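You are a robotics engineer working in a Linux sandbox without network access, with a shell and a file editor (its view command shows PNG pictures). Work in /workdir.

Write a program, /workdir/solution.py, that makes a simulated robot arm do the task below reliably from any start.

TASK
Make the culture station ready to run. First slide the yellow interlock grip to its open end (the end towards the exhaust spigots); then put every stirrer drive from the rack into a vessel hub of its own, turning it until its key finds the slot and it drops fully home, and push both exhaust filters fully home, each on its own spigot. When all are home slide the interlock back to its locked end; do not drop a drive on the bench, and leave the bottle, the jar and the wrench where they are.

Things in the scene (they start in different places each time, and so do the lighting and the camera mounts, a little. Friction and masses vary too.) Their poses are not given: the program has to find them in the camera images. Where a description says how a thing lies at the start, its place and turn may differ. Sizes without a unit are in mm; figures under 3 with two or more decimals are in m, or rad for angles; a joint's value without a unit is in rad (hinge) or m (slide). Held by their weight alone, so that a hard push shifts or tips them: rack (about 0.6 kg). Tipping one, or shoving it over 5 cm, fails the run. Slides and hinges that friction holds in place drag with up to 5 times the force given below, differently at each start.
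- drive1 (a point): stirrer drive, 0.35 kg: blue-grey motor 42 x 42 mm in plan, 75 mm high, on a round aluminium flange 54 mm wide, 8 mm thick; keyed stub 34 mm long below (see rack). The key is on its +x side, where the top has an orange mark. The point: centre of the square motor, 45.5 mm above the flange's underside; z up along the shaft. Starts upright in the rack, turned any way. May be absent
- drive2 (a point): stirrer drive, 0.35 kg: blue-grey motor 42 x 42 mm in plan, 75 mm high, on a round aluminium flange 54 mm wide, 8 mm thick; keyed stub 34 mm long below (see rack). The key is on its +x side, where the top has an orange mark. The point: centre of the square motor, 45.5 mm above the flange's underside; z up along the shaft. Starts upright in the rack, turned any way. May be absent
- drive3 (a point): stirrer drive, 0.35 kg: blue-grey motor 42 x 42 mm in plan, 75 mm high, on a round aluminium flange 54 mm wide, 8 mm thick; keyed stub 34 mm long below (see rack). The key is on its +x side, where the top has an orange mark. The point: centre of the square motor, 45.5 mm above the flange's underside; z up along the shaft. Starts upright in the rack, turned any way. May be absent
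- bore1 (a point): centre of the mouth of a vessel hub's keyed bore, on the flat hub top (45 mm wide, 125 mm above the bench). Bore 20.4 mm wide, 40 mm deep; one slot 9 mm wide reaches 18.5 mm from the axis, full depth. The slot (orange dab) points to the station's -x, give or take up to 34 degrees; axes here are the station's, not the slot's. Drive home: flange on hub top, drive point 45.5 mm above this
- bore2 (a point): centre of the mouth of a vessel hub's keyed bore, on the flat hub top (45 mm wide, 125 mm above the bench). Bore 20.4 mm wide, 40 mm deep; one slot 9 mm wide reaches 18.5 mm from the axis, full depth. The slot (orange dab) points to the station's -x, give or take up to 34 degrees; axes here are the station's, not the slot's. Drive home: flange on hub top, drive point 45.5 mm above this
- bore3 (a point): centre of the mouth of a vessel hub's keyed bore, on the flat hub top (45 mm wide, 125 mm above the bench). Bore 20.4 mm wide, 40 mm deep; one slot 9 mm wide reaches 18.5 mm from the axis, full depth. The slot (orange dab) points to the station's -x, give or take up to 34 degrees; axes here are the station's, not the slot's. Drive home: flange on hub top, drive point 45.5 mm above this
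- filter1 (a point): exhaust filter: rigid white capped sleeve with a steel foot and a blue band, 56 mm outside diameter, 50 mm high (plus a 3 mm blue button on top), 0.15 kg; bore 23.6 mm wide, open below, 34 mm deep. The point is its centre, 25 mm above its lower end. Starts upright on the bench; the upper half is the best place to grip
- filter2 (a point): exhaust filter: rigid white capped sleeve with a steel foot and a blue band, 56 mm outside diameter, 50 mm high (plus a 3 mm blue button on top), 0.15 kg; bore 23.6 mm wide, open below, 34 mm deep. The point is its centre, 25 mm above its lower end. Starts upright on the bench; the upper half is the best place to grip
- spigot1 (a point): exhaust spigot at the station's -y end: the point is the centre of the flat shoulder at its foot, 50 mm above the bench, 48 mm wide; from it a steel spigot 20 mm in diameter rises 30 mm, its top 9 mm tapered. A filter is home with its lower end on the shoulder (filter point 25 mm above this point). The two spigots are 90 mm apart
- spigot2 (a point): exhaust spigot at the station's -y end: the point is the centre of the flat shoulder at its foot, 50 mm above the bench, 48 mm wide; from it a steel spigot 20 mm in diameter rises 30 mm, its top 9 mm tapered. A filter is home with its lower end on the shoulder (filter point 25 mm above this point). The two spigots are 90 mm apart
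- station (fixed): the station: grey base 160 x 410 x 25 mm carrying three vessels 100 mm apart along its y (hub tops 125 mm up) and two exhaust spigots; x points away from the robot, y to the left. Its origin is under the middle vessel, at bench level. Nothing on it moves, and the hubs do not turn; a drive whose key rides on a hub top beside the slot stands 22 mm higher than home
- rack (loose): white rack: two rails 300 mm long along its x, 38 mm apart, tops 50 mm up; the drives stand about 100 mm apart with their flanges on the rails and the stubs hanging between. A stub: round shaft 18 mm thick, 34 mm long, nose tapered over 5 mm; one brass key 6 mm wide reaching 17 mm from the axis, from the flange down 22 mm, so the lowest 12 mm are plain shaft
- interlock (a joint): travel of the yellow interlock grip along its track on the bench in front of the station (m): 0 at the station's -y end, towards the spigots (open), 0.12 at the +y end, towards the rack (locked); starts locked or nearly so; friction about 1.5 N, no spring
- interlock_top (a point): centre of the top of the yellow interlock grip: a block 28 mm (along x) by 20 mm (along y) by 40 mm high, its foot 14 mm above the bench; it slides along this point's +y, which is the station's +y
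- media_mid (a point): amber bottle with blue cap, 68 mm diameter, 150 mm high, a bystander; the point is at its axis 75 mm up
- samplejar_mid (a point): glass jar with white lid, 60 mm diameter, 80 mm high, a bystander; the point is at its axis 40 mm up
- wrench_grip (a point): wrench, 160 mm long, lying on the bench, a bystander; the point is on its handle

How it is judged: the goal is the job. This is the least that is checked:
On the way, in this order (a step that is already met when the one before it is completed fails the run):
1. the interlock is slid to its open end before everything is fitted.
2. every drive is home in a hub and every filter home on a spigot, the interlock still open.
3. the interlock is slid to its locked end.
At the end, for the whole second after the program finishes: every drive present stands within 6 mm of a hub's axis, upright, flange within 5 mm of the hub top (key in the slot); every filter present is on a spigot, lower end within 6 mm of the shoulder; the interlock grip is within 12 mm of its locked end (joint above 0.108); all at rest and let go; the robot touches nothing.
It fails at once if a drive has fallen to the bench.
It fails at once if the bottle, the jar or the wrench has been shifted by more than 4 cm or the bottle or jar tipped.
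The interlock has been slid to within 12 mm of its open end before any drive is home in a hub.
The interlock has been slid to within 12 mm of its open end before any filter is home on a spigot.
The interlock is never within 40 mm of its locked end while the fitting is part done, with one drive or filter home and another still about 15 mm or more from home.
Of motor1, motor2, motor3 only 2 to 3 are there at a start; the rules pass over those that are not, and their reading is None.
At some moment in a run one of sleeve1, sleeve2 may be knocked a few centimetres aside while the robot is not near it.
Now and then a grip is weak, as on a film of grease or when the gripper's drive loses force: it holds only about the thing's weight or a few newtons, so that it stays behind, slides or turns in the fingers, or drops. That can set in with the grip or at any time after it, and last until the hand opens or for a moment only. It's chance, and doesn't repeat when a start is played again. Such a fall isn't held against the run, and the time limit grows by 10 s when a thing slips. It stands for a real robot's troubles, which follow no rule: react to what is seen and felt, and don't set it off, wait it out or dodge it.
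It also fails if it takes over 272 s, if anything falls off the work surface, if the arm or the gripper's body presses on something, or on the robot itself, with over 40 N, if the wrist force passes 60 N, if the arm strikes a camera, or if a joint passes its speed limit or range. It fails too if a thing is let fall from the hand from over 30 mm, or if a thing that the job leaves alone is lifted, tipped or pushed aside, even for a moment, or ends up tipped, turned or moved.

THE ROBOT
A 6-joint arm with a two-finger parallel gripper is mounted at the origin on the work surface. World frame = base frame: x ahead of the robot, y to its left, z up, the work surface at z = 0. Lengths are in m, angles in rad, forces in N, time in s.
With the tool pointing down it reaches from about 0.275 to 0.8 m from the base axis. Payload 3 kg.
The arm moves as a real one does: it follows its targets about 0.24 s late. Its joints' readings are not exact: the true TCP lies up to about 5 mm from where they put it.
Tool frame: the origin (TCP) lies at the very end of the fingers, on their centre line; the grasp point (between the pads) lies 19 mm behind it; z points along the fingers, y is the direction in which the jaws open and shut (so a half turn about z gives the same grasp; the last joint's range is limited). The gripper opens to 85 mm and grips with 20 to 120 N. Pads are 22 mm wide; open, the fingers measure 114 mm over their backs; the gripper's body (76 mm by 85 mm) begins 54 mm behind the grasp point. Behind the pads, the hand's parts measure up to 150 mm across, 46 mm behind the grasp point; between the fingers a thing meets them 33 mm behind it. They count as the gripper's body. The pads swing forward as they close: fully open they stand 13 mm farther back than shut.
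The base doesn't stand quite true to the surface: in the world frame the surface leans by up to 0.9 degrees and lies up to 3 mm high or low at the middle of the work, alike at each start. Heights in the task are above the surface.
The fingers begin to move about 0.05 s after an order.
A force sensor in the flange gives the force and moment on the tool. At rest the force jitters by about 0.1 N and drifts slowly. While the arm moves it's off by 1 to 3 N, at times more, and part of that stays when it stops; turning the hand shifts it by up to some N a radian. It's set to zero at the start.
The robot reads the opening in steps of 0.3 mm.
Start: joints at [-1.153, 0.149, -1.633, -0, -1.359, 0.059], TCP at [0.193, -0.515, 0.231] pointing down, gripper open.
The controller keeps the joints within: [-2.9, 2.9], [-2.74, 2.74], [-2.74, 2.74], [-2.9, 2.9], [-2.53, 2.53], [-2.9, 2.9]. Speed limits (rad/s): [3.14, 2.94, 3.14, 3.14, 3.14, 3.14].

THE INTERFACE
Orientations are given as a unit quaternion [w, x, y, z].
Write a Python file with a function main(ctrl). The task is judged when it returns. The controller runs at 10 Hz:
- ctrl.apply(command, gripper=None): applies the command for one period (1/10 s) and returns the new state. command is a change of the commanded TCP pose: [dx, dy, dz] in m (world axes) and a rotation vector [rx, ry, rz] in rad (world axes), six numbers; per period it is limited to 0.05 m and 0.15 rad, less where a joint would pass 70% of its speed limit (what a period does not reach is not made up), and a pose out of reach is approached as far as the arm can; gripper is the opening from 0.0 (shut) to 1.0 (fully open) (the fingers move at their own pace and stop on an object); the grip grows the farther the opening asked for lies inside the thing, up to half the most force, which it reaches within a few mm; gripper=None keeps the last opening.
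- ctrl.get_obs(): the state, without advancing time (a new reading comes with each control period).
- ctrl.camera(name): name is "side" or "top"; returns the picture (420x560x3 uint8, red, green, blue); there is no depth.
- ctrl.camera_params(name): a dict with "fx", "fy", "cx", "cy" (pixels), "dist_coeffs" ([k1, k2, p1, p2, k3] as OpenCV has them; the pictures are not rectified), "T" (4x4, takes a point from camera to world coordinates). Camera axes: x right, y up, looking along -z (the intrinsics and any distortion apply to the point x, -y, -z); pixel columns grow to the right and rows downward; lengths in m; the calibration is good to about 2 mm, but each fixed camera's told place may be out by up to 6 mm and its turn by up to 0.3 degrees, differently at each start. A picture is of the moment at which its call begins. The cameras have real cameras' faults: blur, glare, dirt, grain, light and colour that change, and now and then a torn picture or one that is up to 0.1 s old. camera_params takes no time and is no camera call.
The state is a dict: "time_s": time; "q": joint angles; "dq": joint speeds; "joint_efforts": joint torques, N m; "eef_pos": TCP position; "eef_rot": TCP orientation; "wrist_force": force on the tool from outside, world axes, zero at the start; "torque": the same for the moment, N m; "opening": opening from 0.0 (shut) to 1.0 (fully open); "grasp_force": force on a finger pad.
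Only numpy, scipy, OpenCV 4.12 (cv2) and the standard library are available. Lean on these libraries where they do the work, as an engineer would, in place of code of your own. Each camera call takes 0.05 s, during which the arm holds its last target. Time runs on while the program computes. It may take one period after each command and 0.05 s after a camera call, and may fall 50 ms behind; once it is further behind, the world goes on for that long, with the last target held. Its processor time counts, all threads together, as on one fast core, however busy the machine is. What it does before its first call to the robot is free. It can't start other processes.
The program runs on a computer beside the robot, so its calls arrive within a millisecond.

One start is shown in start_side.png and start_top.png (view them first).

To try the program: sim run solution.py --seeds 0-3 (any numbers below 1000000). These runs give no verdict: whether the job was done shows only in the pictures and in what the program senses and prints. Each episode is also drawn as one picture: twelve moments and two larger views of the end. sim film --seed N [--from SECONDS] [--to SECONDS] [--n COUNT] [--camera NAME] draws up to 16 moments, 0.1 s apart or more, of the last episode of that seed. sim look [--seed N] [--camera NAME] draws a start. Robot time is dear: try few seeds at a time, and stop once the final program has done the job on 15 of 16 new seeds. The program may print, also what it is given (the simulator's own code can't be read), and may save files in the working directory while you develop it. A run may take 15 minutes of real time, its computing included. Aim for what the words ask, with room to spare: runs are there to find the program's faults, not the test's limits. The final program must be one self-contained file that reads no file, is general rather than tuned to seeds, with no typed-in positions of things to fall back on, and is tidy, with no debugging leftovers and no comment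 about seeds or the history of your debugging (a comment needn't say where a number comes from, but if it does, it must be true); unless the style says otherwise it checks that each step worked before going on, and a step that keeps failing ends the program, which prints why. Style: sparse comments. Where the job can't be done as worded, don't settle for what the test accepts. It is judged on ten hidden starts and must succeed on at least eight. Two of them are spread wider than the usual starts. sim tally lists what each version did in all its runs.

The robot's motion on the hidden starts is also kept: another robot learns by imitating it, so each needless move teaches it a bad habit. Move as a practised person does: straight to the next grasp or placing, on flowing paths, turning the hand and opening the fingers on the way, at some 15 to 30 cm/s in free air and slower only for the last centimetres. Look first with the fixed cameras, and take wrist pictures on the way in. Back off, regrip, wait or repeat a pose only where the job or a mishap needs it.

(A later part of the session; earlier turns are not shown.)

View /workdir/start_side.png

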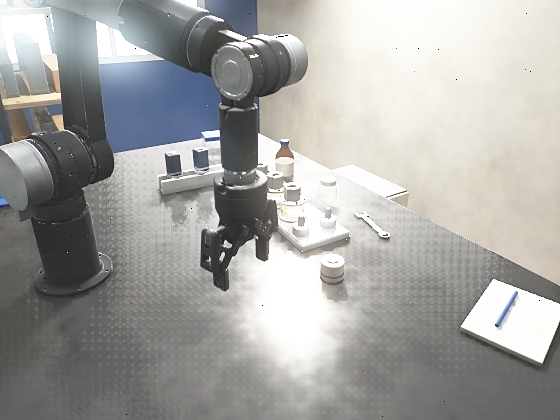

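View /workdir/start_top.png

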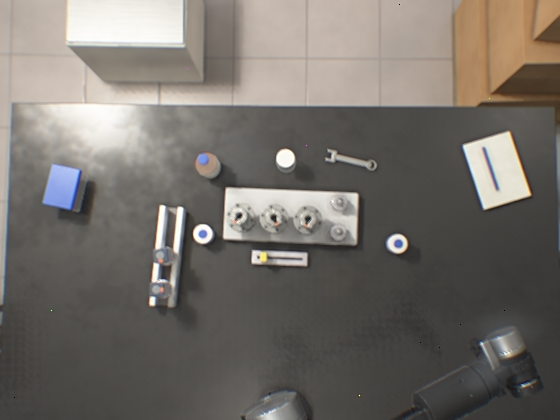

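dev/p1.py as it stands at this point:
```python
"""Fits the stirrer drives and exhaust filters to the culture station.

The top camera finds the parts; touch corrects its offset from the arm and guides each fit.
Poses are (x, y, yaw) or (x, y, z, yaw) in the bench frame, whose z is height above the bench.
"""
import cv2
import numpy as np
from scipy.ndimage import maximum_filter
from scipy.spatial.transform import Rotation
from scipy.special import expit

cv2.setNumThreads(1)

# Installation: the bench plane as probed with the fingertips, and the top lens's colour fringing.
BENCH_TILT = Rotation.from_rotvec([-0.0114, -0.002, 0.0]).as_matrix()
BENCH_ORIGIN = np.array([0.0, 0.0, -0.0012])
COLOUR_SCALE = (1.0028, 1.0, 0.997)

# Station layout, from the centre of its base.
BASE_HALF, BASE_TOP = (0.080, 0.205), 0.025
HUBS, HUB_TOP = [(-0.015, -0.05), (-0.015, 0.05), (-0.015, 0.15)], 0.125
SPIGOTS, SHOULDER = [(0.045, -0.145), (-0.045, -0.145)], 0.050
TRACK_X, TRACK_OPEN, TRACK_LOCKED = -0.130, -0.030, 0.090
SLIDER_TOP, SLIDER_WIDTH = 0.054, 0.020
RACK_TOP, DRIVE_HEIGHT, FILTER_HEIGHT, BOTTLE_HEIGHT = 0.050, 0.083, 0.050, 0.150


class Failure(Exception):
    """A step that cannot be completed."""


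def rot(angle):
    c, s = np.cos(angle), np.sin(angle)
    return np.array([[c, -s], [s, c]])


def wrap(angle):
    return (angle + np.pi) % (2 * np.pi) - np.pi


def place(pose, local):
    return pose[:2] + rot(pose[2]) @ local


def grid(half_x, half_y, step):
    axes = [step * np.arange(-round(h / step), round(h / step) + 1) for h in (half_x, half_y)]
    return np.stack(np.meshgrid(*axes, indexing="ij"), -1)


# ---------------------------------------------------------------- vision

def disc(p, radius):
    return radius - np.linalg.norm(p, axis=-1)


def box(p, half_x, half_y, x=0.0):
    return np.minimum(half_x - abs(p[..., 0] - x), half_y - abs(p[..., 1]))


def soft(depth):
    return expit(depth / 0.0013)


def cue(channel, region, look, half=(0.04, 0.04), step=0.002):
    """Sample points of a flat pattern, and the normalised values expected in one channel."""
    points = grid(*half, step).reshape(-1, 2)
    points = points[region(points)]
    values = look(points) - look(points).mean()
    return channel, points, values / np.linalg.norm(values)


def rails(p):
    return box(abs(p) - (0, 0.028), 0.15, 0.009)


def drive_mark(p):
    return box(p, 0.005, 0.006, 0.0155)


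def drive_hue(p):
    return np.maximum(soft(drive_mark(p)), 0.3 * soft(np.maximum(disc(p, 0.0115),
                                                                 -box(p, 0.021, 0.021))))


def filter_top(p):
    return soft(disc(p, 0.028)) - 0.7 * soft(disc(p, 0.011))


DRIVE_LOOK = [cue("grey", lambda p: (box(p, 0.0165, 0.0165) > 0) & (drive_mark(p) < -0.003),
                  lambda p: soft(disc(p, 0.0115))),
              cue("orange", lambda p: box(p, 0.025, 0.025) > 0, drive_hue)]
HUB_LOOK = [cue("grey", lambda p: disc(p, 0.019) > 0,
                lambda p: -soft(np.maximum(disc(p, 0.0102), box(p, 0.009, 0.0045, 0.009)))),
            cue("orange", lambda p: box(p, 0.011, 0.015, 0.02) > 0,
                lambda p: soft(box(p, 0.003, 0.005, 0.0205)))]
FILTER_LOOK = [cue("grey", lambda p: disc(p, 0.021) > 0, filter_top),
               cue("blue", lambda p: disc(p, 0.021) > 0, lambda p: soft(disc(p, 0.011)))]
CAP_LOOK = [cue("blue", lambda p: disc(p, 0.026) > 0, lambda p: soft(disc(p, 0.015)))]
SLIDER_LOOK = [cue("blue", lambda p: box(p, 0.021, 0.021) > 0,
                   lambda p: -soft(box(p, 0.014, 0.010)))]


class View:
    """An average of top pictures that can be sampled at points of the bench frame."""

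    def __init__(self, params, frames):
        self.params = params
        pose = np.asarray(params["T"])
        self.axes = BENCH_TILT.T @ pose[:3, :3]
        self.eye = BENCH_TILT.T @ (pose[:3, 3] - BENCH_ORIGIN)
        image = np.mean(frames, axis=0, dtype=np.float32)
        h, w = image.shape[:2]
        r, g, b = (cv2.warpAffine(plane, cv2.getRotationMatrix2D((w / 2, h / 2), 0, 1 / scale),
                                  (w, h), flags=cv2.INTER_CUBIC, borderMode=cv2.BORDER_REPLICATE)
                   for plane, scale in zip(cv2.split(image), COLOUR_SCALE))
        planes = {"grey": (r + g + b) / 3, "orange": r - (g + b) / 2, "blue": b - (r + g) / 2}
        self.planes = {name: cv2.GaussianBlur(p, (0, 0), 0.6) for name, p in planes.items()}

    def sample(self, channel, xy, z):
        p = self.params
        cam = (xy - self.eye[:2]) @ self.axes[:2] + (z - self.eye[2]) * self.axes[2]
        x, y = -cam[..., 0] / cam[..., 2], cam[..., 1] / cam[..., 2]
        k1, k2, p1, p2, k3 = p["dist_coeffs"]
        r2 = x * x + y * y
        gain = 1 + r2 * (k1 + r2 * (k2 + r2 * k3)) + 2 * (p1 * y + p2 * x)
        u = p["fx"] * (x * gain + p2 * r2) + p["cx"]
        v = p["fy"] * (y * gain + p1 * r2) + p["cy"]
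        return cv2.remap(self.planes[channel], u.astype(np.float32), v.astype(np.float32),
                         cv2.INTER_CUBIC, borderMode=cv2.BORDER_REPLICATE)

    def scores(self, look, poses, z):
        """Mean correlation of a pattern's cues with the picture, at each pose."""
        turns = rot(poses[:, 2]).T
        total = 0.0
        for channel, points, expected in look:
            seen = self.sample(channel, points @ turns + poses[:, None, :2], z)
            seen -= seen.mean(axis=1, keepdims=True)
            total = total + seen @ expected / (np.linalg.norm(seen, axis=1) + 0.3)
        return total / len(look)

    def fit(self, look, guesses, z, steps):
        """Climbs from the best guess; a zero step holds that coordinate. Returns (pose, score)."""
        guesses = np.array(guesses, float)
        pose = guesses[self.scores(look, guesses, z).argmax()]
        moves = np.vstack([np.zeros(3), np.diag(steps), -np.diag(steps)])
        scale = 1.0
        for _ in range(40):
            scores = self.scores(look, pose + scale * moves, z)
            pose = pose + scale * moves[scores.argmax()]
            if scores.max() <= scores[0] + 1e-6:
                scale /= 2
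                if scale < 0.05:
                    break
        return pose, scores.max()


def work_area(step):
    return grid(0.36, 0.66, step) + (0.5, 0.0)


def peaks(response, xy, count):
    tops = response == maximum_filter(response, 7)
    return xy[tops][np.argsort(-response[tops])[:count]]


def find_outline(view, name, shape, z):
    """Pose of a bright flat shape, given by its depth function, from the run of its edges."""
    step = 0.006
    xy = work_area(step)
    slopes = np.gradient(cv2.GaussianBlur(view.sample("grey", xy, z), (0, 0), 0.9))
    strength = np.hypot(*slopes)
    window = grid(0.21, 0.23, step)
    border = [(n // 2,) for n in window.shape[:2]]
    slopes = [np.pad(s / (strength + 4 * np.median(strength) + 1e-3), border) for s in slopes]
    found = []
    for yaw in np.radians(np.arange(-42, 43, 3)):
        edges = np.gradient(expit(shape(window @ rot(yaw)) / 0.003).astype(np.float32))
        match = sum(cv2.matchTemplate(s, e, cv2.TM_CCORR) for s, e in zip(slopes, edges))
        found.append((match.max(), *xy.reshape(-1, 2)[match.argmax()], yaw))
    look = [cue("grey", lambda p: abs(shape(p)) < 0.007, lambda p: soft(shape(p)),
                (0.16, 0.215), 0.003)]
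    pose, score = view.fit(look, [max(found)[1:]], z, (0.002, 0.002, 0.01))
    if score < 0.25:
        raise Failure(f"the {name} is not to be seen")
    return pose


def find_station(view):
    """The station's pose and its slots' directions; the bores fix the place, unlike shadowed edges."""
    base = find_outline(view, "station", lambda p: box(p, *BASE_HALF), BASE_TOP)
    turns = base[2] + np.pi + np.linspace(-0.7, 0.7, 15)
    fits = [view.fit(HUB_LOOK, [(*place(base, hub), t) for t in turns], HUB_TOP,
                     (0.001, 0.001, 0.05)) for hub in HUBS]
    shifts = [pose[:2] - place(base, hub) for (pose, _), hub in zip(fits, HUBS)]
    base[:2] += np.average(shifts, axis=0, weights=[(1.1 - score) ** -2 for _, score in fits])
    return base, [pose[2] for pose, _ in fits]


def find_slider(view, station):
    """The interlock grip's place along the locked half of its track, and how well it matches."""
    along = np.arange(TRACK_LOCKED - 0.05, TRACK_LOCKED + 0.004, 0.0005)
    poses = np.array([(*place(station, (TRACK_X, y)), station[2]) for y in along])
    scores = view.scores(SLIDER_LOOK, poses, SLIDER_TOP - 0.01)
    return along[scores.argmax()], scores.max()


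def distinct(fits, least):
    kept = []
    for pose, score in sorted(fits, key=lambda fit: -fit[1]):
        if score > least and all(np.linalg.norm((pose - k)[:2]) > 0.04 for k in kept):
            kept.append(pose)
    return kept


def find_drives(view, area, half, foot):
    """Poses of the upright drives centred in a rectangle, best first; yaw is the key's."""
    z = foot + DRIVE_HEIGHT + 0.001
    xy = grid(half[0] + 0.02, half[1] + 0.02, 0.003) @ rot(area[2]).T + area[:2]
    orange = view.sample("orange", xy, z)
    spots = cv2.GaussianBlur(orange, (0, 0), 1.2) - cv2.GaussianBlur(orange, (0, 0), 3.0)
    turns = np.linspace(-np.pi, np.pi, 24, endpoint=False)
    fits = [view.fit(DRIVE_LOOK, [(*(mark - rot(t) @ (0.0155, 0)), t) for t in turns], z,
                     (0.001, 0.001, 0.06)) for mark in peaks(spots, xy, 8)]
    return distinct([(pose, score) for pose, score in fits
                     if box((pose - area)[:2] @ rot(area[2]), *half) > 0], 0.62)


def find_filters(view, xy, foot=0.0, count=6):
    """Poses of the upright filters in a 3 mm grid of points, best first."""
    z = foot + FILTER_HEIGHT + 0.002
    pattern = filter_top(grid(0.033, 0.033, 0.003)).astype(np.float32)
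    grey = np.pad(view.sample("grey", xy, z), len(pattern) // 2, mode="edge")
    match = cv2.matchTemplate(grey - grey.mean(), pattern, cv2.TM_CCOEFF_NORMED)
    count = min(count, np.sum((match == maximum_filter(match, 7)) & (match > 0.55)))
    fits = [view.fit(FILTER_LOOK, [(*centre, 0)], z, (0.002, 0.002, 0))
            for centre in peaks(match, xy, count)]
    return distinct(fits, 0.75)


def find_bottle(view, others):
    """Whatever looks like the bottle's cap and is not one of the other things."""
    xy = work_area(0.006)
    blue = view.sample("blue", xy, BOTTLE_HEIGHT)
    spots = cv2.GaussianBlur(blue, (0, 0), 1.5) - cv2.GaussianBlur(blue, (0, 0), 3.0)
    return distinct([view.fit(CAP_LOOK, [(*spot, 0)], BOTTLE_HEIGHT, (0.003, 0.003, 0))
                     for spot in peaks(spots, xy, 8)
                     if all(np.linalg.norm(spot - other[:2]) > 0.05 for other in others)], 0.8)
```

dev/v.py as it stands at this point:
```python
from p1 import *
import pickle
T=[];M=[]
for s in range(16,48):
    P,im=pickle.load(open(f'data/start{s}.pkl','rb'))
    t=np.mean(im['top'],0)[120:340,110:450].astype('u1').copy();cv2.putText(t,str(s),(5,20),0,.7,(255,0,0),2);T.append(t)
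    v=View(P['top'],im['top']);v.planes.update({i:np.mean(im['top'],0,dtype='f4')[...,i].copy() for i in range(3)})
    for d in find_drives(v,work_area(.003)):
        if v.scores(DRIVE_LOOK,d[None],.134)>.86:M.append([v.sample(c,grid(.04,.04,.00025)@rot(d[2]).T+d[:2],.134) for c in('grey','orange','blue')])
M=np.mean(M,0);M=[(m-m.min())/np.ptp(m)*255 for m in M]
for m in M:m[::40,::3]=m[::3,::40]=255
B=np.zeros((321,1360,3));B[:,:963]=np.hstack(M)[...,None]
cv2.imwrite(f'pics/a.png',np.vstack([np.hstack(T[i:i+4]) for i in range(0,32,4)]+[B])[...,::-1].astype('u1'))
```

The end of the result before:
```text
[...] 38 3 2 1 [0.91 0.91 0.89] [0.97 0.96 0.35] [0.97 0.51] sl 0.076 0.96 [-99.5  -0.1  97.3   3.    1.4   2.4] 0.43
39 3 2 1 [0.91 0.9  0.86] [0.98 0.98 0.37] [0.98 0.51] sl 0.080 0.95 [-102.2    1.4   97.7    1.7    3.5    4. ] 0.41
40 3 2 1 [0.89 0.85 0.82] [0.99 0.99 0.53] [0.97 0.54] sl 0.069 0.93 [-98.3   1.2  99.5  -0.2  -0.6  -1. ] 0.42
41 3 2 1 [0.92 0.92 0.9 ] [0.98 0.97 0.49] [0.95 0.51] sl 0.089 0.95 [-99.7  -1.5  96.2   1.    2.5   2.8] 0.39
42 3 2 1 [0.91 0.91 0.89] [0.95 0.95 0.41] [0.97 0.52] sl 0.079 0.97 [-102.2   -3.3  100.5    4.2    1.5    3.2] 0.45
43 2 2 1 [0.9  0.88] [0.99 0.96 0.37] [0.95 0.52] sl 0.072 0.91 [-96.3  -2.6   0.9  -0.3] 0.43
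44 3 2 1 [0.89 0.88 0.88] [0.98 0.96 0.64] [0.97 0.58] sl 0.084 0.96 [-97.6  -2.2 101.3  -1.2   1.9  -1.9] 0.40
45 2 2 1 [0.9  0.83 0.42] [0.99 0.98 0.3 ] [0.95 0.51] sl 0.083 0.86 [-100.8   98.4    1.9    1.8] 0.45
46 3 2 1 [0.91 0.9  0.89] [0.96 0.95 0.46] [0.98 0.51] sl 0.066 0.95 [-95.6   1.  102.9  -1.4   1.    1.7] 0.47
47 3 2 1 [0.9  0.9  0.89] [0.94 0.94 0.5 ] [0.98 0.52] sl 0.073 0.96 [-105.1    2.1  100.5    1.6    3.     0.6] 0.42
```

```bash
cd /workdir; python3 - <<'E'
s=open('dev/p1.py').read()
a=s.index('def find_drives');b=s.index('def find_filters')
s=s[:a]+'''def find_drive(view, near, foot, reach=0.01):
    """The best match for an upright drive near a point, and its score; yaw is the key's."""
    z = foot + DRIVE_HEIGHT + 0.001
    xy = grid(reach, reach, 0.002) + near
    centred = view.scores(BOSS_LOOK, np.pad(xy.reshape(-1, 2), ((0, 0), (0, 1))), z)
    turns = np.linspace(-np.pi, np.pi, 36, endpoint=False)
    return max((view.fit(DRIVE_LOOK, [(*centre, t) for t in turns], z, (0.001, 0.001, 0.06))
                for centre in peaks(centred.reshape(xy.shape[:2]), xy, 3)), key=lambda fit: fit[1])


'''+s[b:]
s=s.replace('DRIVE_LOOK = ','BOSS_LOOK = [cue("grey", lambda p: disc(p, 0.018) > 0, lambda p: soft(disc(p, 0.0115)))]\nDRIVE_LOOK = ')
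open('dev/p1.py','w').write(s)
E
cat > dev/t2.py <<'E'
from p1 import *
import pickle
R=[]
for s in range(48):
    p,im=pickle.load(open(f'data/start{s}.pkl','rb'));v=View(p['top'],im['top'])
    v.planes.update({i:np.mean(im['top'],0,dtype='f4')[...,i].copy() for i in range(3)})
    r=find_outline(v,'rack',rails,.05)
    for x in(-.1,0,.1):
        d,sc=find_drive(v,place(r,(x,0)),.05)
        t=np.dstack([v.sample(c,grid(.04,.04,.0007)@rot(d[2]).T+d[:2],.134) for c in range(3)])
        t=((t-t.min())/np.ptp(t)*255).astype('u1');t[27:88:3,[27,87]]=(0,255,0);t[[27,87],27:88:3]=(0,255,0)
        cv2.putText(t,'%d '%s+' '.join('%d'%(100*v.scores([c],d[None],.134)[0]) for c in DRIVE_LOOK),(2,12),0,.45,(255,0,0),1);R.append((sc,t))
R.sort(key=lambda x:x[0]);T=[r[1] for r in R];print(np.round([r[0] for r in R[:40]],2))
cv2.imwrite('pics/a.png',np.vstack([np.hstack(T[i:i+12]) for i in range(0,96,12)])[...,::-1])
E
python3 dev/t2.py
```

View /workdir/pics/a.png

```text
[0.22 0.32 0.35 0.35 0.37 0.38 0.38 0.39 0.39 0.4  0.4  0.42 0.43 0.43
 0.43 0.44 0.45 0.48 0.5  0.54 0.57 0.57 0.6  0.71 0.73 0.75 0.75 0.76
 0.76 0.77 0.78 0.8  0.81 0.82 0.83 0.83 0.84 0.84 0.85 0.85]
```

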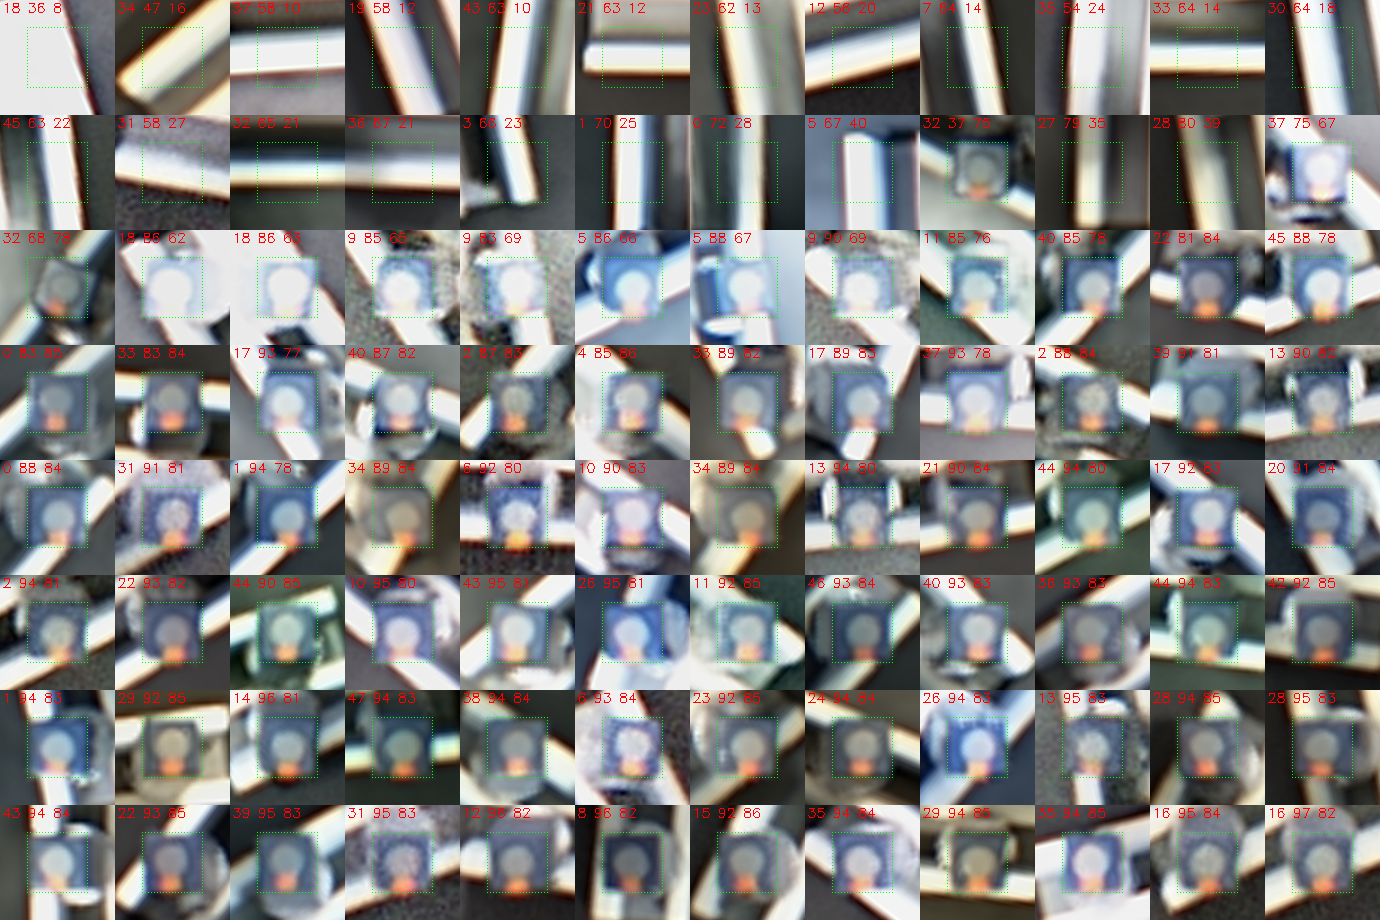

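```bash
cd /workdir; python3 - <<'E'
s=open('dev/p1.py').read()
a=s.index('def find_drive');b=s.index('def find_filters')
s=s[:a]+'''def find_drive(view, near, foot, reach=0.01):
    """Pose of the upright drive near a point, with the key's yaw, or None."""
    z = foot + DRIVE_HEIGHT + 0.001
    xy = grid(reach, reach, 0.002) + near
    centred = view.scores(BOSS_LOOK, np.pad(xy.reshape(-1, 2), ((0, 0), (0, 1))), z)
    turns = np.linspace(-np.pi, np.pi, 36, endpoint=False)
    pose, _ = max((view.fit(DRIVE_LOOK, [(*centre, t) for t in turns], z, (0.001, 0.001, 0.06))
                   for centre in peaks(centred.reshape(xy.shape[:2]), xy, 3)), key=lambda f: f[1])
    return pose if view.scores(MARK_LOOK, pose[None], z)[0] > 0.5 else None


'''+s[b:]
a=s.index('DRIVE_LOOK = ');b=s.index('HUB_LOOK = ')
s=s[:a]+'''MARK_LOOK = [cue("orange", lambda p: box(p, 0.025, 0.025) > 0, drive_hue)]
DRIVE_LOOK = MARK_LOOK + [
    cue("grey", lambda p: (box(p, 0.0165, 0.0165) > 0) & (drive_mark(p) < -0.003),
        lambda p: soft(disc(p, 0.0115))),
    cue("edge", lambda p: (box(p, 0.027, 0.027) > 0) & (drive_mark(p) < -0.003),
        lambda p: rim(box(p, 0.021, 0.021)) + rim(disc(p, 0.0115)))]
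'''+s[b:]
s=s.replace('def cue(','''def rim(depth):
    return np.exp(-(depth / 0.0035) ** 2)


def cue(''')
s=s.replace('''planes.items()}
''','''planes.items()}
        self.planes["edge"] = np.sqrt(np.hypot(*np.gradient(planes["grey"])))
''')
s=s.replace("import cv2\n","from dataclasses import dataclass\n\nimport cv2\n",1)
open('dev/p1.py','w').write(s)
E
cat > dev/p2.py <<'E'


class TouchMap:
    """Kalman estimate of the shift, turn and scale from where things are seen to where they are felt."""

    def __init__(self, centre):
        self.centre = centre
        self.state = np.zeros(4)
        self.cov = np.diag([0.007, 0.007, 0.003, 0.003]) ** 2

    def basis(self, seen):
        x, y = seen[:2] - self.centre
        return np.array([[1, 0, -y, x], [0, 1, x, y]])

    def __call__(self, seen):
        return seen[:2] + self.basis(seen) @ self.state

    def doubt(self, seen, direction):
        row = direction @ self.basis(seen)
        return np.sqrt(row @ self.cov @ row)

    def update(self, seen, felt, direction, sigma):
        row = direction @ self.basis(seen)
        variance = row @ self.cov @ row + sigma ** 2
        error = direction @ (felt[:2] - self(seen))
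        if error ** 2 < 16 * variance:
            gain = self.cov @ row / variance
            self.state += gain * error
            self.cov -= np.outer(gain, row @ self.cov)


# ---------------------------------------------------------------- motion

PERIOD, STROKE = 0.1, 0.085
CRUISE, CLIMB, SPIN = 0.28, 0.22, 1.3
LIGHT_GRIP, GRIP_STIFFNESS = 14.0, 24000.0
GIVE = 4e-5  # sideways yield per period, m/N


def jaw_axis(yaw):
    return rot(yaw)[:, 1]


def wrist_angle(xy, yaw):
    """The last joint's angle, near enough, with the tool pointing down."""
    return np.arctan2(xy[1], xy[0]) + 0.06 - yaw


def profile(duration):
    """Fractions of a move, period by period, with eased ends; duration is at full speed."""
    n = max(int(np.ceil(duration / PERIOD)), 1)
    speed = np.convolve(np.ones(n), np.hanning(min(n, 3) + 4)[1:-1])
    return np.cumsum(speed) / speed.sum()


def arch(start, end, floor):
    """A flowing up-over-down path that keeps above floor(xy) once it has left the vertical."""
    span = np.linalg.norm((end - start)[:2])
    across = profile(max(span / CRUISE, abs(end[3] - start[3]) / SPIN))
    needed = floor(start[:2] + np.outer(across, (end - start)[:2]))
    top = max(needed.max() + 0.015, start[2], end[2])

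    def leg(z, heights):
        rise = np.append(z, z + (top - z) * profile((top - z) / CLIMB))
        leads = np.searchsorted(rise, heights) - np.arange(len(heights)) - 1
        return rise, max(leads.max(), 0)

    (up, before), (down, after) = leg(start[2], needed), leg(end[2], needed[::-1])
    spare = max(len(up) + len(down) - 5 - (before + len(across) + after), 0)
    share = np.concatenate([np.zeros(before + spare // 2 + 1), across,
                            np.ones(after + spare - spare // 2)])
    path = start + np.outer(share, end - start)
    up, down = (np.pad(z, (0, len(share)), mode="edge")[:len(share)] for z in (up, down))
    path[:, 2] = up + down[::-1] - top
    path[-1] = end
    return path[1:]


class Arm:
    """The hand, kept square to the bench, and what it senses."""

    def __init__(self, ctrl):
        self.ctrl = ctrl
        self.sense(ctrl.get_obs())
        self.goal = np.append(self.pos, np.arctan2(*self.attitude.apply([1, 0, 0])[1::-1]))
        self.aim = self.attitude
        self.jaws = STROKE

    def sense(self, obs):
        self.time = obs["time_s"]
        self.pos = BENCH_TILT.T @ (obs["eef_pos"] - BENCH_ORIGIN)
        self.attitude = (Rotation.from_matrix(BENCH_TILT.T)
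                         * Rotation.from_quat(np.roll(obs["eef_rot"], -1)))
        self.force = BENCH_TILT.T @ obs["wrist_force"]
        self.torque = BENCH_TILT.T @ obs["torque"]
        self.opening = obs["opening"] * STROKE
        self.grip = obs["grasp_force"]

    def step(self, goal=None):
        goal = self.goal if goal is None else np.array(goal, float)
        aim = Rotation.from_euler("xz", [np.pi, goal[3]])
        command = np.append(BENCH_TILT @ (goal - self.goal)[:3],
                            BENCH_TILT @ (aim * self.aim.inv()).as_rotvec())
        self.goal, self.aim = goal, aim
        self.sense(self.ctrl.apply(command, float(np.clip(self.jaws / STROKE, 0, 1))))

    def nudge(self, xy=(0.0, 0.0), z=0.0, yaw=0.0):
        self.step(self.goal + (*xy, z, yaw))

    def line(self, end, speed):
        distance = np.linalg.norm((end - self.goal)[:3])
        return self.goal + np.outer(profile(distance / speed), end - self.goal)

    def settle(self, within=0.0015):
        for _ in range(6):
            if np.linalg.norm(self.pos - self.goal[:3]) < within:
                return
            self.step()

    def ease_grip(self):
        """Moves towards a grip in which a blocked part slides before the stiff arm can overload."""
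        if self.grip > 1:
            self.jaws += 0.7 * (self.grip - LIGHT_GRIP) / GRIP_STIFFNESS

    def pinch(self, width, final):
        """Closes on a thing; returns where the first touch puts its centre, or None."""
        axis, centre = jaw_axis(self.goal[3]), None
        while self.jaws > final:
            was, torque = self.opening, self.torque
            self.jaws = max(self.jaws - (0.003 if centre is None else 0.005), final)
            self.step()
            if centre is None and self.grip > 0.05:
                twist = self.torque - torque
                side = np.sign(axis @ (-twist[1], twist[0]))
                gap = max((was + self.opening) / 2 - width, 0) if self.grip < 8 else 0
                centre = self.pos[:2] + side * axis * gap / 2
        return centre

    def release(self, opening):
        self.jaws = opening
        self.step()
        self.step()


# ---------------------------------------------------------------- the job

@dataclass(frozen=True)
class Kind:
    name: str
    width: float    # between the pads
    hold: float     # TCP above the face it seats on
    stub: float     # reach below that face
    engage: float   # travel from first meeting its seat to home
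    guided: float   # height above home below which it must be on its seat's axis
    height: float


DRIVE = Kind("drive", 0.042, 0.042, 0.034, 0.034, 0.027, DRIVE_HEIGHT)
FILTER = Kind("filter", 0.056, 0.021, 0.0, 0.030, 0.017, FILTER_HEIGHT)


@dataclass(eq=False)
class Spot:
    """A loose part, or a seat for one, as the camera places it."""
    kind: Kind
    pose: np.ndarray
    level: float
    filled: bool = False


class Slip(Exception):
    """The part is not, or no longer, in the hand."""


class Job:
    def __init__(self, ctrl):
        self.ctrl = ctrl
        self.arm = Arm(ctrl)
        view = self.look(8)
        self.station, slots = find_station(view)
        self.rack = find_outline(view, "rack", rails, RACK_TOP)
        self.slider, _ = find_slider(view, self.station)
        self.map = TouchMap(self.station[:2])
        self.seats = [Spot(FILTER, np.append(place(self.station, at), 0), SHOULDER) for at in SPIGOTS]
        self.seats += [Spot(DRIVE, np.append(place(self.station, at), slot), HUB_TOP)
                       for at, slot in zip(HUBS, slots)]
        filters = find_filters(view, work_area(0.003))[:2]
        drives = [find_drive(view, place(self.rack, (x, 0)), RACK_TOP) for x in (-0.1, 0.0, 0.1)]
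        drives = [pose for pose in drives if pose is not None]
        if len(filters) < 2 or len(drives) < 2:
            raise Failure(f"only {len(filters)} filters and {len(drives)} drives are to be seen")
        self.loose = [Spot(FILTER, pose, 0.0) for pose in sorted(filters, key=lambda p: p[1])]
        self.loose += [Spot(DRIVE, pose, RACK_TOP) for pose in drives]
        self.bottles = find_bottle(view, filters + drives)

    def look(self, frames):
        return View(self.ctrl.camera_params("top"), [self.ctrl.camera("top") for _ in range(frames)])

    def obstacles(self, xy, skip=None):
        """(distance from the points, height) of everything on the bench."""
        def around(pose):
            return (xy - self.map(pose)) @ rot(pose[2])

        local = around(self.station)
        yield -box(local, *BASE_HALF), BASE_TOP
        yield -box(local - (TRACK_X, self.slider), 0.014, 0.010), SLIDER_TOP
        yield -box(around(self.rack), 0.15, 0.038), RACK_TOP
        for at in HUBS:
            yield -disc(local - at, 0.044), 0.095
            yield -disc(local - at, 0.024), HUB_TOP
        for at in SPIGOTS:
            yield -disc(local - at, 0.024), SHOULDER + FILTER.engage
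        for pose in self.bottles:
            yield -disc(around(pose), 0.036), BOTTLE_HEIGHT
        for spot in self.loose + [seat for seat in self.seats if seat.filled]:
            if spot is not skip:
                yield -disc(around(spot.pose), 0.029), spot.level + spot.kind.height

    def route(self, end, load=None):
        """A path for the hand, and the kind of part in it, over everything on the way."""
        start = self.arm.goal

        def floor(xy):
            # The margins grow away from the ends, where the hand has to come close.
            away = np.minimum(*(np.linalg.norm(xy - p[:2], axis=1) for p in (start, end)))
            reach = 0.03 + np.minimum(away, 0.035)
            tops = np.max([np.where(d < reach, top, 0.0) for d, top in self.obstacles(xy)], axis=0)
            if load is None:
                return tops + 0.004 + np.minimum(away, 0.02)
            return tops + load.hold + load.stub + 0.006 + np.minimum(2 * away, 0.03)

        return arch(start, end, floor)

    def slide_interlock(self, stop):
        arm, yaw = self.arm, self.station[2]
        axis = jaw_axis(yaw) * np.sign(stop - self.slider)
        seen, seen_stop = (place(self.station, (TRACK_X, y)) for y in (self.slider, stop))
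        arm.jaws = max(arm.jaws, 0.06)
        path = self.route(np.array([*self.map(seen), SLIDER_TOP - 0.022, yaw]))
        for i, goal in enumerate(path):
            if i == len(path) // 2:
                arm.jaws = SLIDER_WIDTH + 0.012 + 3.5 * self.map.doubt(seen, axis)
            arm.step(goal)
        arm.settle(0.006)
        rest = arm.force
        # The pads enclose the grip without clamping it, so that it cannot bind in its track.
        play = 0.0004
        felt = arm.pinch(SLIDER_WIDTH, SLIDER_WIDTH + 2 * play)
        self.map.update(seen, arm.pos if felt is None else felt, axis, 0.002)
        short = 0.002 + 2 * self.map.doubt(seen_stop, axis)
        pushed = False
        for goal in arm.line(np.array([*(self.map(seen_stop) - short * axis), *arm.goal[2:]]), 0.15):
            arm.step(goal)
            pushed |= arm.grip > 0.1
        for _ in range(25):
            if (rest - arm.force)[:2] @ axis > 11:
                break
            arm.nudge(0.0011 * axis)
        else:
            raise Failure("the interlock did not reach its stop")
        if not pushed or (self.map(seen_stop) - arm.pos[:2]) @ axis > 0.009:
            raise Failure("the interlock stuck short of its stop")
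        self.map.update(seen_stop, arm.pos[:2] - 2 * play * axis, axis, 0.0007)
        self.slider = stop
        arm.jaws = SLIDER_WIDTH + 0.014
        arm.step((*(arm.pos[:2] - 0.001 * axis), *arm.goal[2:]))

    def plan_grasp(self, part, seat):
        """The hand's pose and opening at the part, and its yaw at the seat."""
        here, there = self.map(part.pose), self.map(seat.pose)
        options = []
        if part.kind is DRIVE:
            yaws = wrap(part.pose[2]) + np.pi / 2 * np.arange(-4, 5)
            turns = wrap(seat.pose[2] - part.pose[2]) + 2 * np.pi * np.arange(-1, 2)
            pairs = [(yaw, yaw + turn) for yaw in yaws for turn in turns]
        else:
            # At the spigots the fingers stay clear of the other filter.
            pairs = self.station[2] + np.array([(a, np.clip(a, -0.8, 0.8))
                                                for a in np.radians(np.arange(-90, 91, 15))])
        for yaw, seat_yaw in pairs:
            if abs(wrist_angle(here, yaw)) > 2.7 or abs(wrist_angle(there, seat_yaw)) > 2.2:
                continue
            doubt = self.map.doubt(part.pose, jaw_axis(yaw))
            opening = min(part.kind.width + 0.014 + 4 * doubt, STROKE)
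            fingers = grid(0.012, opening / 2 + 0.016, 0.004).reshape(-1, 2) @ rot(yaw).T + here
            room = min(d.min() for d, top in self.obstacles(fingers, part)
                       if top > part.level + part.kind.hold or top == BOTTLE_HEIGHT)
            cost = (0.5 * abs(yaw - self.arm.goal[3]) + abs(seat_yaw - yaw)
                    + 600 * max(0.006 + 1.5 * doubt - room, 0)
                    + 500 * self.map.doubt(part.pose, rot(yaw)[:, 0]))
            options.append((cost, yaw, opening, seat_yaw))
        _, yaw, opening, seat_yaw = min(options)
        return np.array([*here, part.level + part.kind.hold, yaw]), opening, seat_yaw

    def has_moved(self, part):
        """Glances at a filter and notes its new place if it has been knocked aside."""
        found = find_filters(self.look(1), grid(0.1, 0.1, 0.003) + part.pose[:2], part.level, 2)
        taken = [s.pose for s in self.loose + self.seats if s is not part]
        for pose in found:
            if all(np.linalg.norm((pose - other)[:2]) > 0.025 for other in taken):
                if np.linalg.norm((pose - part.pose)[:2]) < 0.004:
                    break
                part.pose = pose
                return True
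        return False

    def reach_for(self, part, seat):
        arm = self.arm
        for _ in range(6):
            end, opening, seat_yaw = self.plan_grasp(part, seat)
            path = self.route(end)
            glances = [0.3, 0.16, 0.11] if part.kind is FILTER else []
            for i, goal in enumerate(path):
                if i == len(path) // 3:
                    arm.jaws = opening
                arm.step(goal)
                distance = np.linalg.norm(arm.pos[:2] - end[:2])
                if glances and distance < glances[0]:
                    glances = [g for g in glances if g < distance]
                    if self.has_moved(part):
                        break
            else:
                arm.settle(0.006)
                return seat_yaw
        raise Slip("it keeps moving")

    def grasp(self, part):
        """Returns how far the part's axis lies along the tool's x."""
        arm, width = self.arm, part.kind.width
        felt = arm.pinch(width, width - 0.004)
        if arm.grip < 20 or abs(arm.opening - width) > 0.003:
            arm.step()
        if felt is None or arm.grip < 1 or abs(arm.opening - width) > 0.003:
            raise Slip("the fingers did not close square on it")
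        self.map.update(part.pose, felt, jaw_axis(arm.goal[3]), 0.001)
        return (self.map(part.pose) - arm.pos[:2]) @ rot(arm.goal[3])[:, 0]

    def check_hold(self, kind):
        if self.arm.grip < 0.2 and self.arm.opening < kind.width:
            raise Slip("it slipped out of the fingers")

    def carry(self, seat, yaw, offset):
        arm, kind = self.arm, seat.kind
        xy = self.map(seat.pose) - offset * rot(yaw)[:, 0]
        for goal in self.route(np.array([*xy, seat.level + kind.hold + kind.engage + 0.006, yaw]), kind):
            arm.step(goal)
            self.check_hold(kind)
        arm.jaws = kind.width - 0.0009
        for _ in range(2):
            arm.step()
            arm.ease_grip()

    def lower(self, seat, rest):
        """Lowers the part, yielding sideways, until it is borne; returns its height above home."""
        arm, home = self.arm, seat.level + seat.kind.hold
        while arm.goal[2] > home - 0.008:
            push = arm.force - rest
            side = np.linalg.norm(push[:2])
            if push[2] > 5 + min(side, 6):
                break
            speed = 0.03 if push[2] < 2.5 else 0.008
            drop = np.clip(0.6 * (arm.goal[2] - home), 0.0007, speed * PERIOD)
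            arm.ease_grip()
            arm.nudge(GIVE * push[:2] * (side > 1.5), -drop)
            self.check_hold(seat.kind)
        height = arm.pos[2] - home
        arm.nudge(z=arm.pos[2] - 0.001 - arm.goal[2])
        return height

    def insert(self, seat, offset):
        arm = self.arm
        rest = arm.force
        height = self.lower(seat, rest)
        print(seat.kind.name, 'h', round(height * 1e3, 1), 'dxy', (arm.pos[:2] + offset * rot(arm.goal[3])[:, 0] - self.map(seat.pose)) * 1e3)
        if height > 0.004:
            raise Failure("not home")

    def fit(self, part):
        free = [seat for seat in self.seats if seat.kind is part.kind and not seat.filled]
        seat = free[-sum(spot.kind is part.kind for spot in self.loose)]
        yaw = self.reach_for(part, seat)
        offset = self.grasp(part)
        self.loose.remove(part)
        self.carry(seat, yaw, offset)
        self.insert(seat, offset)
        self.arm.release(part.kind.width + 0.014)
        seat.filled = True

    def run(self):
        self.slide_interlock(TRACK_OPEN)
        while self.loose:
            self.fit(self.loose[0])
        self.slide_interlock(TRACK_LOCKED)
        for goal in self.arm.line(self.arm.goal + (0, 0, 0.06, 0), CLIMB):
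            self.arm.step(goal)
        self.arm.settle(0.005)


def main(ctrl):
    try:
        Job(ctrl).run()
    except Failure as why:
        print(f"Stopped: {why}.")
    else:
        print("The station is ready to run.")
E
cat dev/p1.py dev/p2.py > solution.py
cat > dev/wrap.py <<'E'


import pickle as _pk, traceback as _tb
np.set_printoptions(suppress=True,precision=1,linewidth=200)
_main=main
class _C:
    def __init__(s,c):
        s.c=c;k='%08d'%int(abs(np.array(c.camera_params('top')['T'])[0,3]*1e8)%1e8);print('key',k);s.f=open('/workdir/data/log_%s.pkl'%k,'wb');s.k=k;s.n=0
        s.get_obs=c.get_obs;s.camera_params=c.camera_params;s.g=open('/workdir/data/cam_%s.pkl'%k,'wb');_pk.dump({n:c.camera_params(n) for n in('top','side')},s.g)
    def camera(s,n):
        i=s.c.camera(n);_pk.dump((s.n,n,i),s.g);s.g.flush();return i
    def apply(s,cmd,g=None):
        import sys
        f=sys._getframe(1);arm=f.f_locals['self']
        while f.f_code.co_name in('step','nudge'):f=f.f_back
        o=s.c.apply(cmd,g);s.n=o['time_s']
        _pk.dump((f.f_code.co_name,arm.goal.copy(),g,dict(o,eef_pos=BENCH_TILT.T@(o['eef_pos']-BENCH_ORIGIN))),s.f);s.f.flush();return o
_u=TouchMap.update
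def _up(s,seen,felt,d,sig):
    e=d@(felt[:2]-s(seen));_u(s,seen,felt,d,sig);_E.append('%.1f'%(e*1e3));_U.append((seen[:2]-s.centre,felt[:2]-seen[:2],d,sig));_S[:]=s.state*1e3
TouchMap.update=_up;_E=[];_U=[];_S=np.zeros(4)
def main(ctrl):
    c=_C(ctrl)
    try:_main(c)
    except Exception as e:
        print('EXC',c.n,_tb.format_exc()[-300:])
        for i in range(10):ctrl.apply(np.zeros(6))
    finally:
        print('innov',*_E,'map',_S);_pk.dump(_U,open('/workdir/data/upd_%s.pkl'%c.k,'wb'))
E
cat > dev/run.sh <<'E'
#!/bin/bash
# usage: run.sh seeds [extra patch]
cd /workdir; cat solution.py $2 dev/wrap.py > dev/trial.py
sim run dev/trial.py --seeds $1 > dev/out.txt
awk '/^seed [0-9]+:/{s=$2} /^ *key/{sub(":","",s);print s,$2}' dev/out.txt | while read s k; do for p in log cam upd; do mv data/${p}_$k.pkl data/$p$s.pkl 2>/dev/null; done; done
grep -vE "^ *key|printed:" dev/out.txt | sed 's/peaks (.*): //'
E
chmod +x dev/run.sh
cat > dev/show.py <<'E'
import pickle,sys,numpy as np
F=open('data/log%s.pkl'%sys.argv[1],'rb');L=[]
while F.peek(1):L.append(pickle.load(F))
f=lambda a,n=1:' '.join('%.*f'%(n,x) for x in a)
last=None
for tag,c,g,o in L:
    if len(sys.argv)==2:
        if tag!=last:print('%.1f %s'%(o['time_s'],tag),end='; ')
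        last=tag
    elif float(sys.argv[2])<=o['time_s']<=float(sys.argv[3]): print('%.1f %s'%(o['time_s'],tag[:6]),f(c[:3]*1e3),'%.0f'%np.degrees(c[3]),'|',f((o['eef_pos']-c[:3])*1e3),'|',f(o['wrist_force']),'|',f(o['torque'],2),'|',g and round(g*85,1),'%.1f %.1f'%(o['opening']*85,o['grasp_force']))
E
time dev/run.sh 0-3
```

```text
seed 0: ran (33.13 s, 0.18 s of it while the program computed)
  {'wrist_N': 34.56, 'joint_speed': 0.55}
    filter h 0.7 dxy [-0.   0.2]
    filter h 0.8 dxy [-0.2 -0.4]
    drive h 38.9 dxy [ 2.9 -0.8]
    Stopped: not home.
    innov 6.0 1.6 -0.2 -0.2 -0.7 map [-0.7 -7.   0.6 -0.4]
seed 1: ran (32.54 s, 0.14 s of it while the program computed)
  {'wrist_N': 34.48, 'joint_speed': 0.33}
    filter h 0.7 dxy [ 2.8 -0.6]
    filter h 1.0 dxy [0.2 0. ]
    drive h 38.5 dxy [2.2 0.5]
    Stopped: not home.
    innov 15.0 1.8 0.1 5.3 3.7 map [  6.3 -15.9  -8.    1.6]
seed 2: ran (14.82 s, 0.17 s of it while the program computed)
  {'wrist_N': 30.42, 'joint_speed': 0.29}
    filter h 29.9 dxy [ 2.1 -1.1]
    Stopped: not home.
    innov 4.7 2.3 0.2 map [-0.4 -6.3  0.2  0.5]
seed 3: ran (32.51 s, 0.21 s of it while the program computed)
  {'wrist_N': 27.27, 'joint_speed': 0.51}
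    filter h 0.8 dxy [ 1.1 -0.6]
    filter h 0.9 dxy [ 0.2 -0.2]
    drive h 43.2 dxy [-0.4  2.2]
    Stopped: not home.
    innov -2.4 1.5 -1.7 5.4 -0.0 map [ 1.8  0.7 -5.1  3.7]
seed 0 drawn, picture: /workdir/pics/film_55_0.png
seed 1 drawn, picture: /workdir/pics/film_55_1.png
seed 2 drawn, picture: /workdir/pics/film_55_2.png
seed 3 drawn, picture: /workdir/pics/film_55_3.png
4 run

real	1m35.586s
user	0m0.068s
sys	0m0.068s
```

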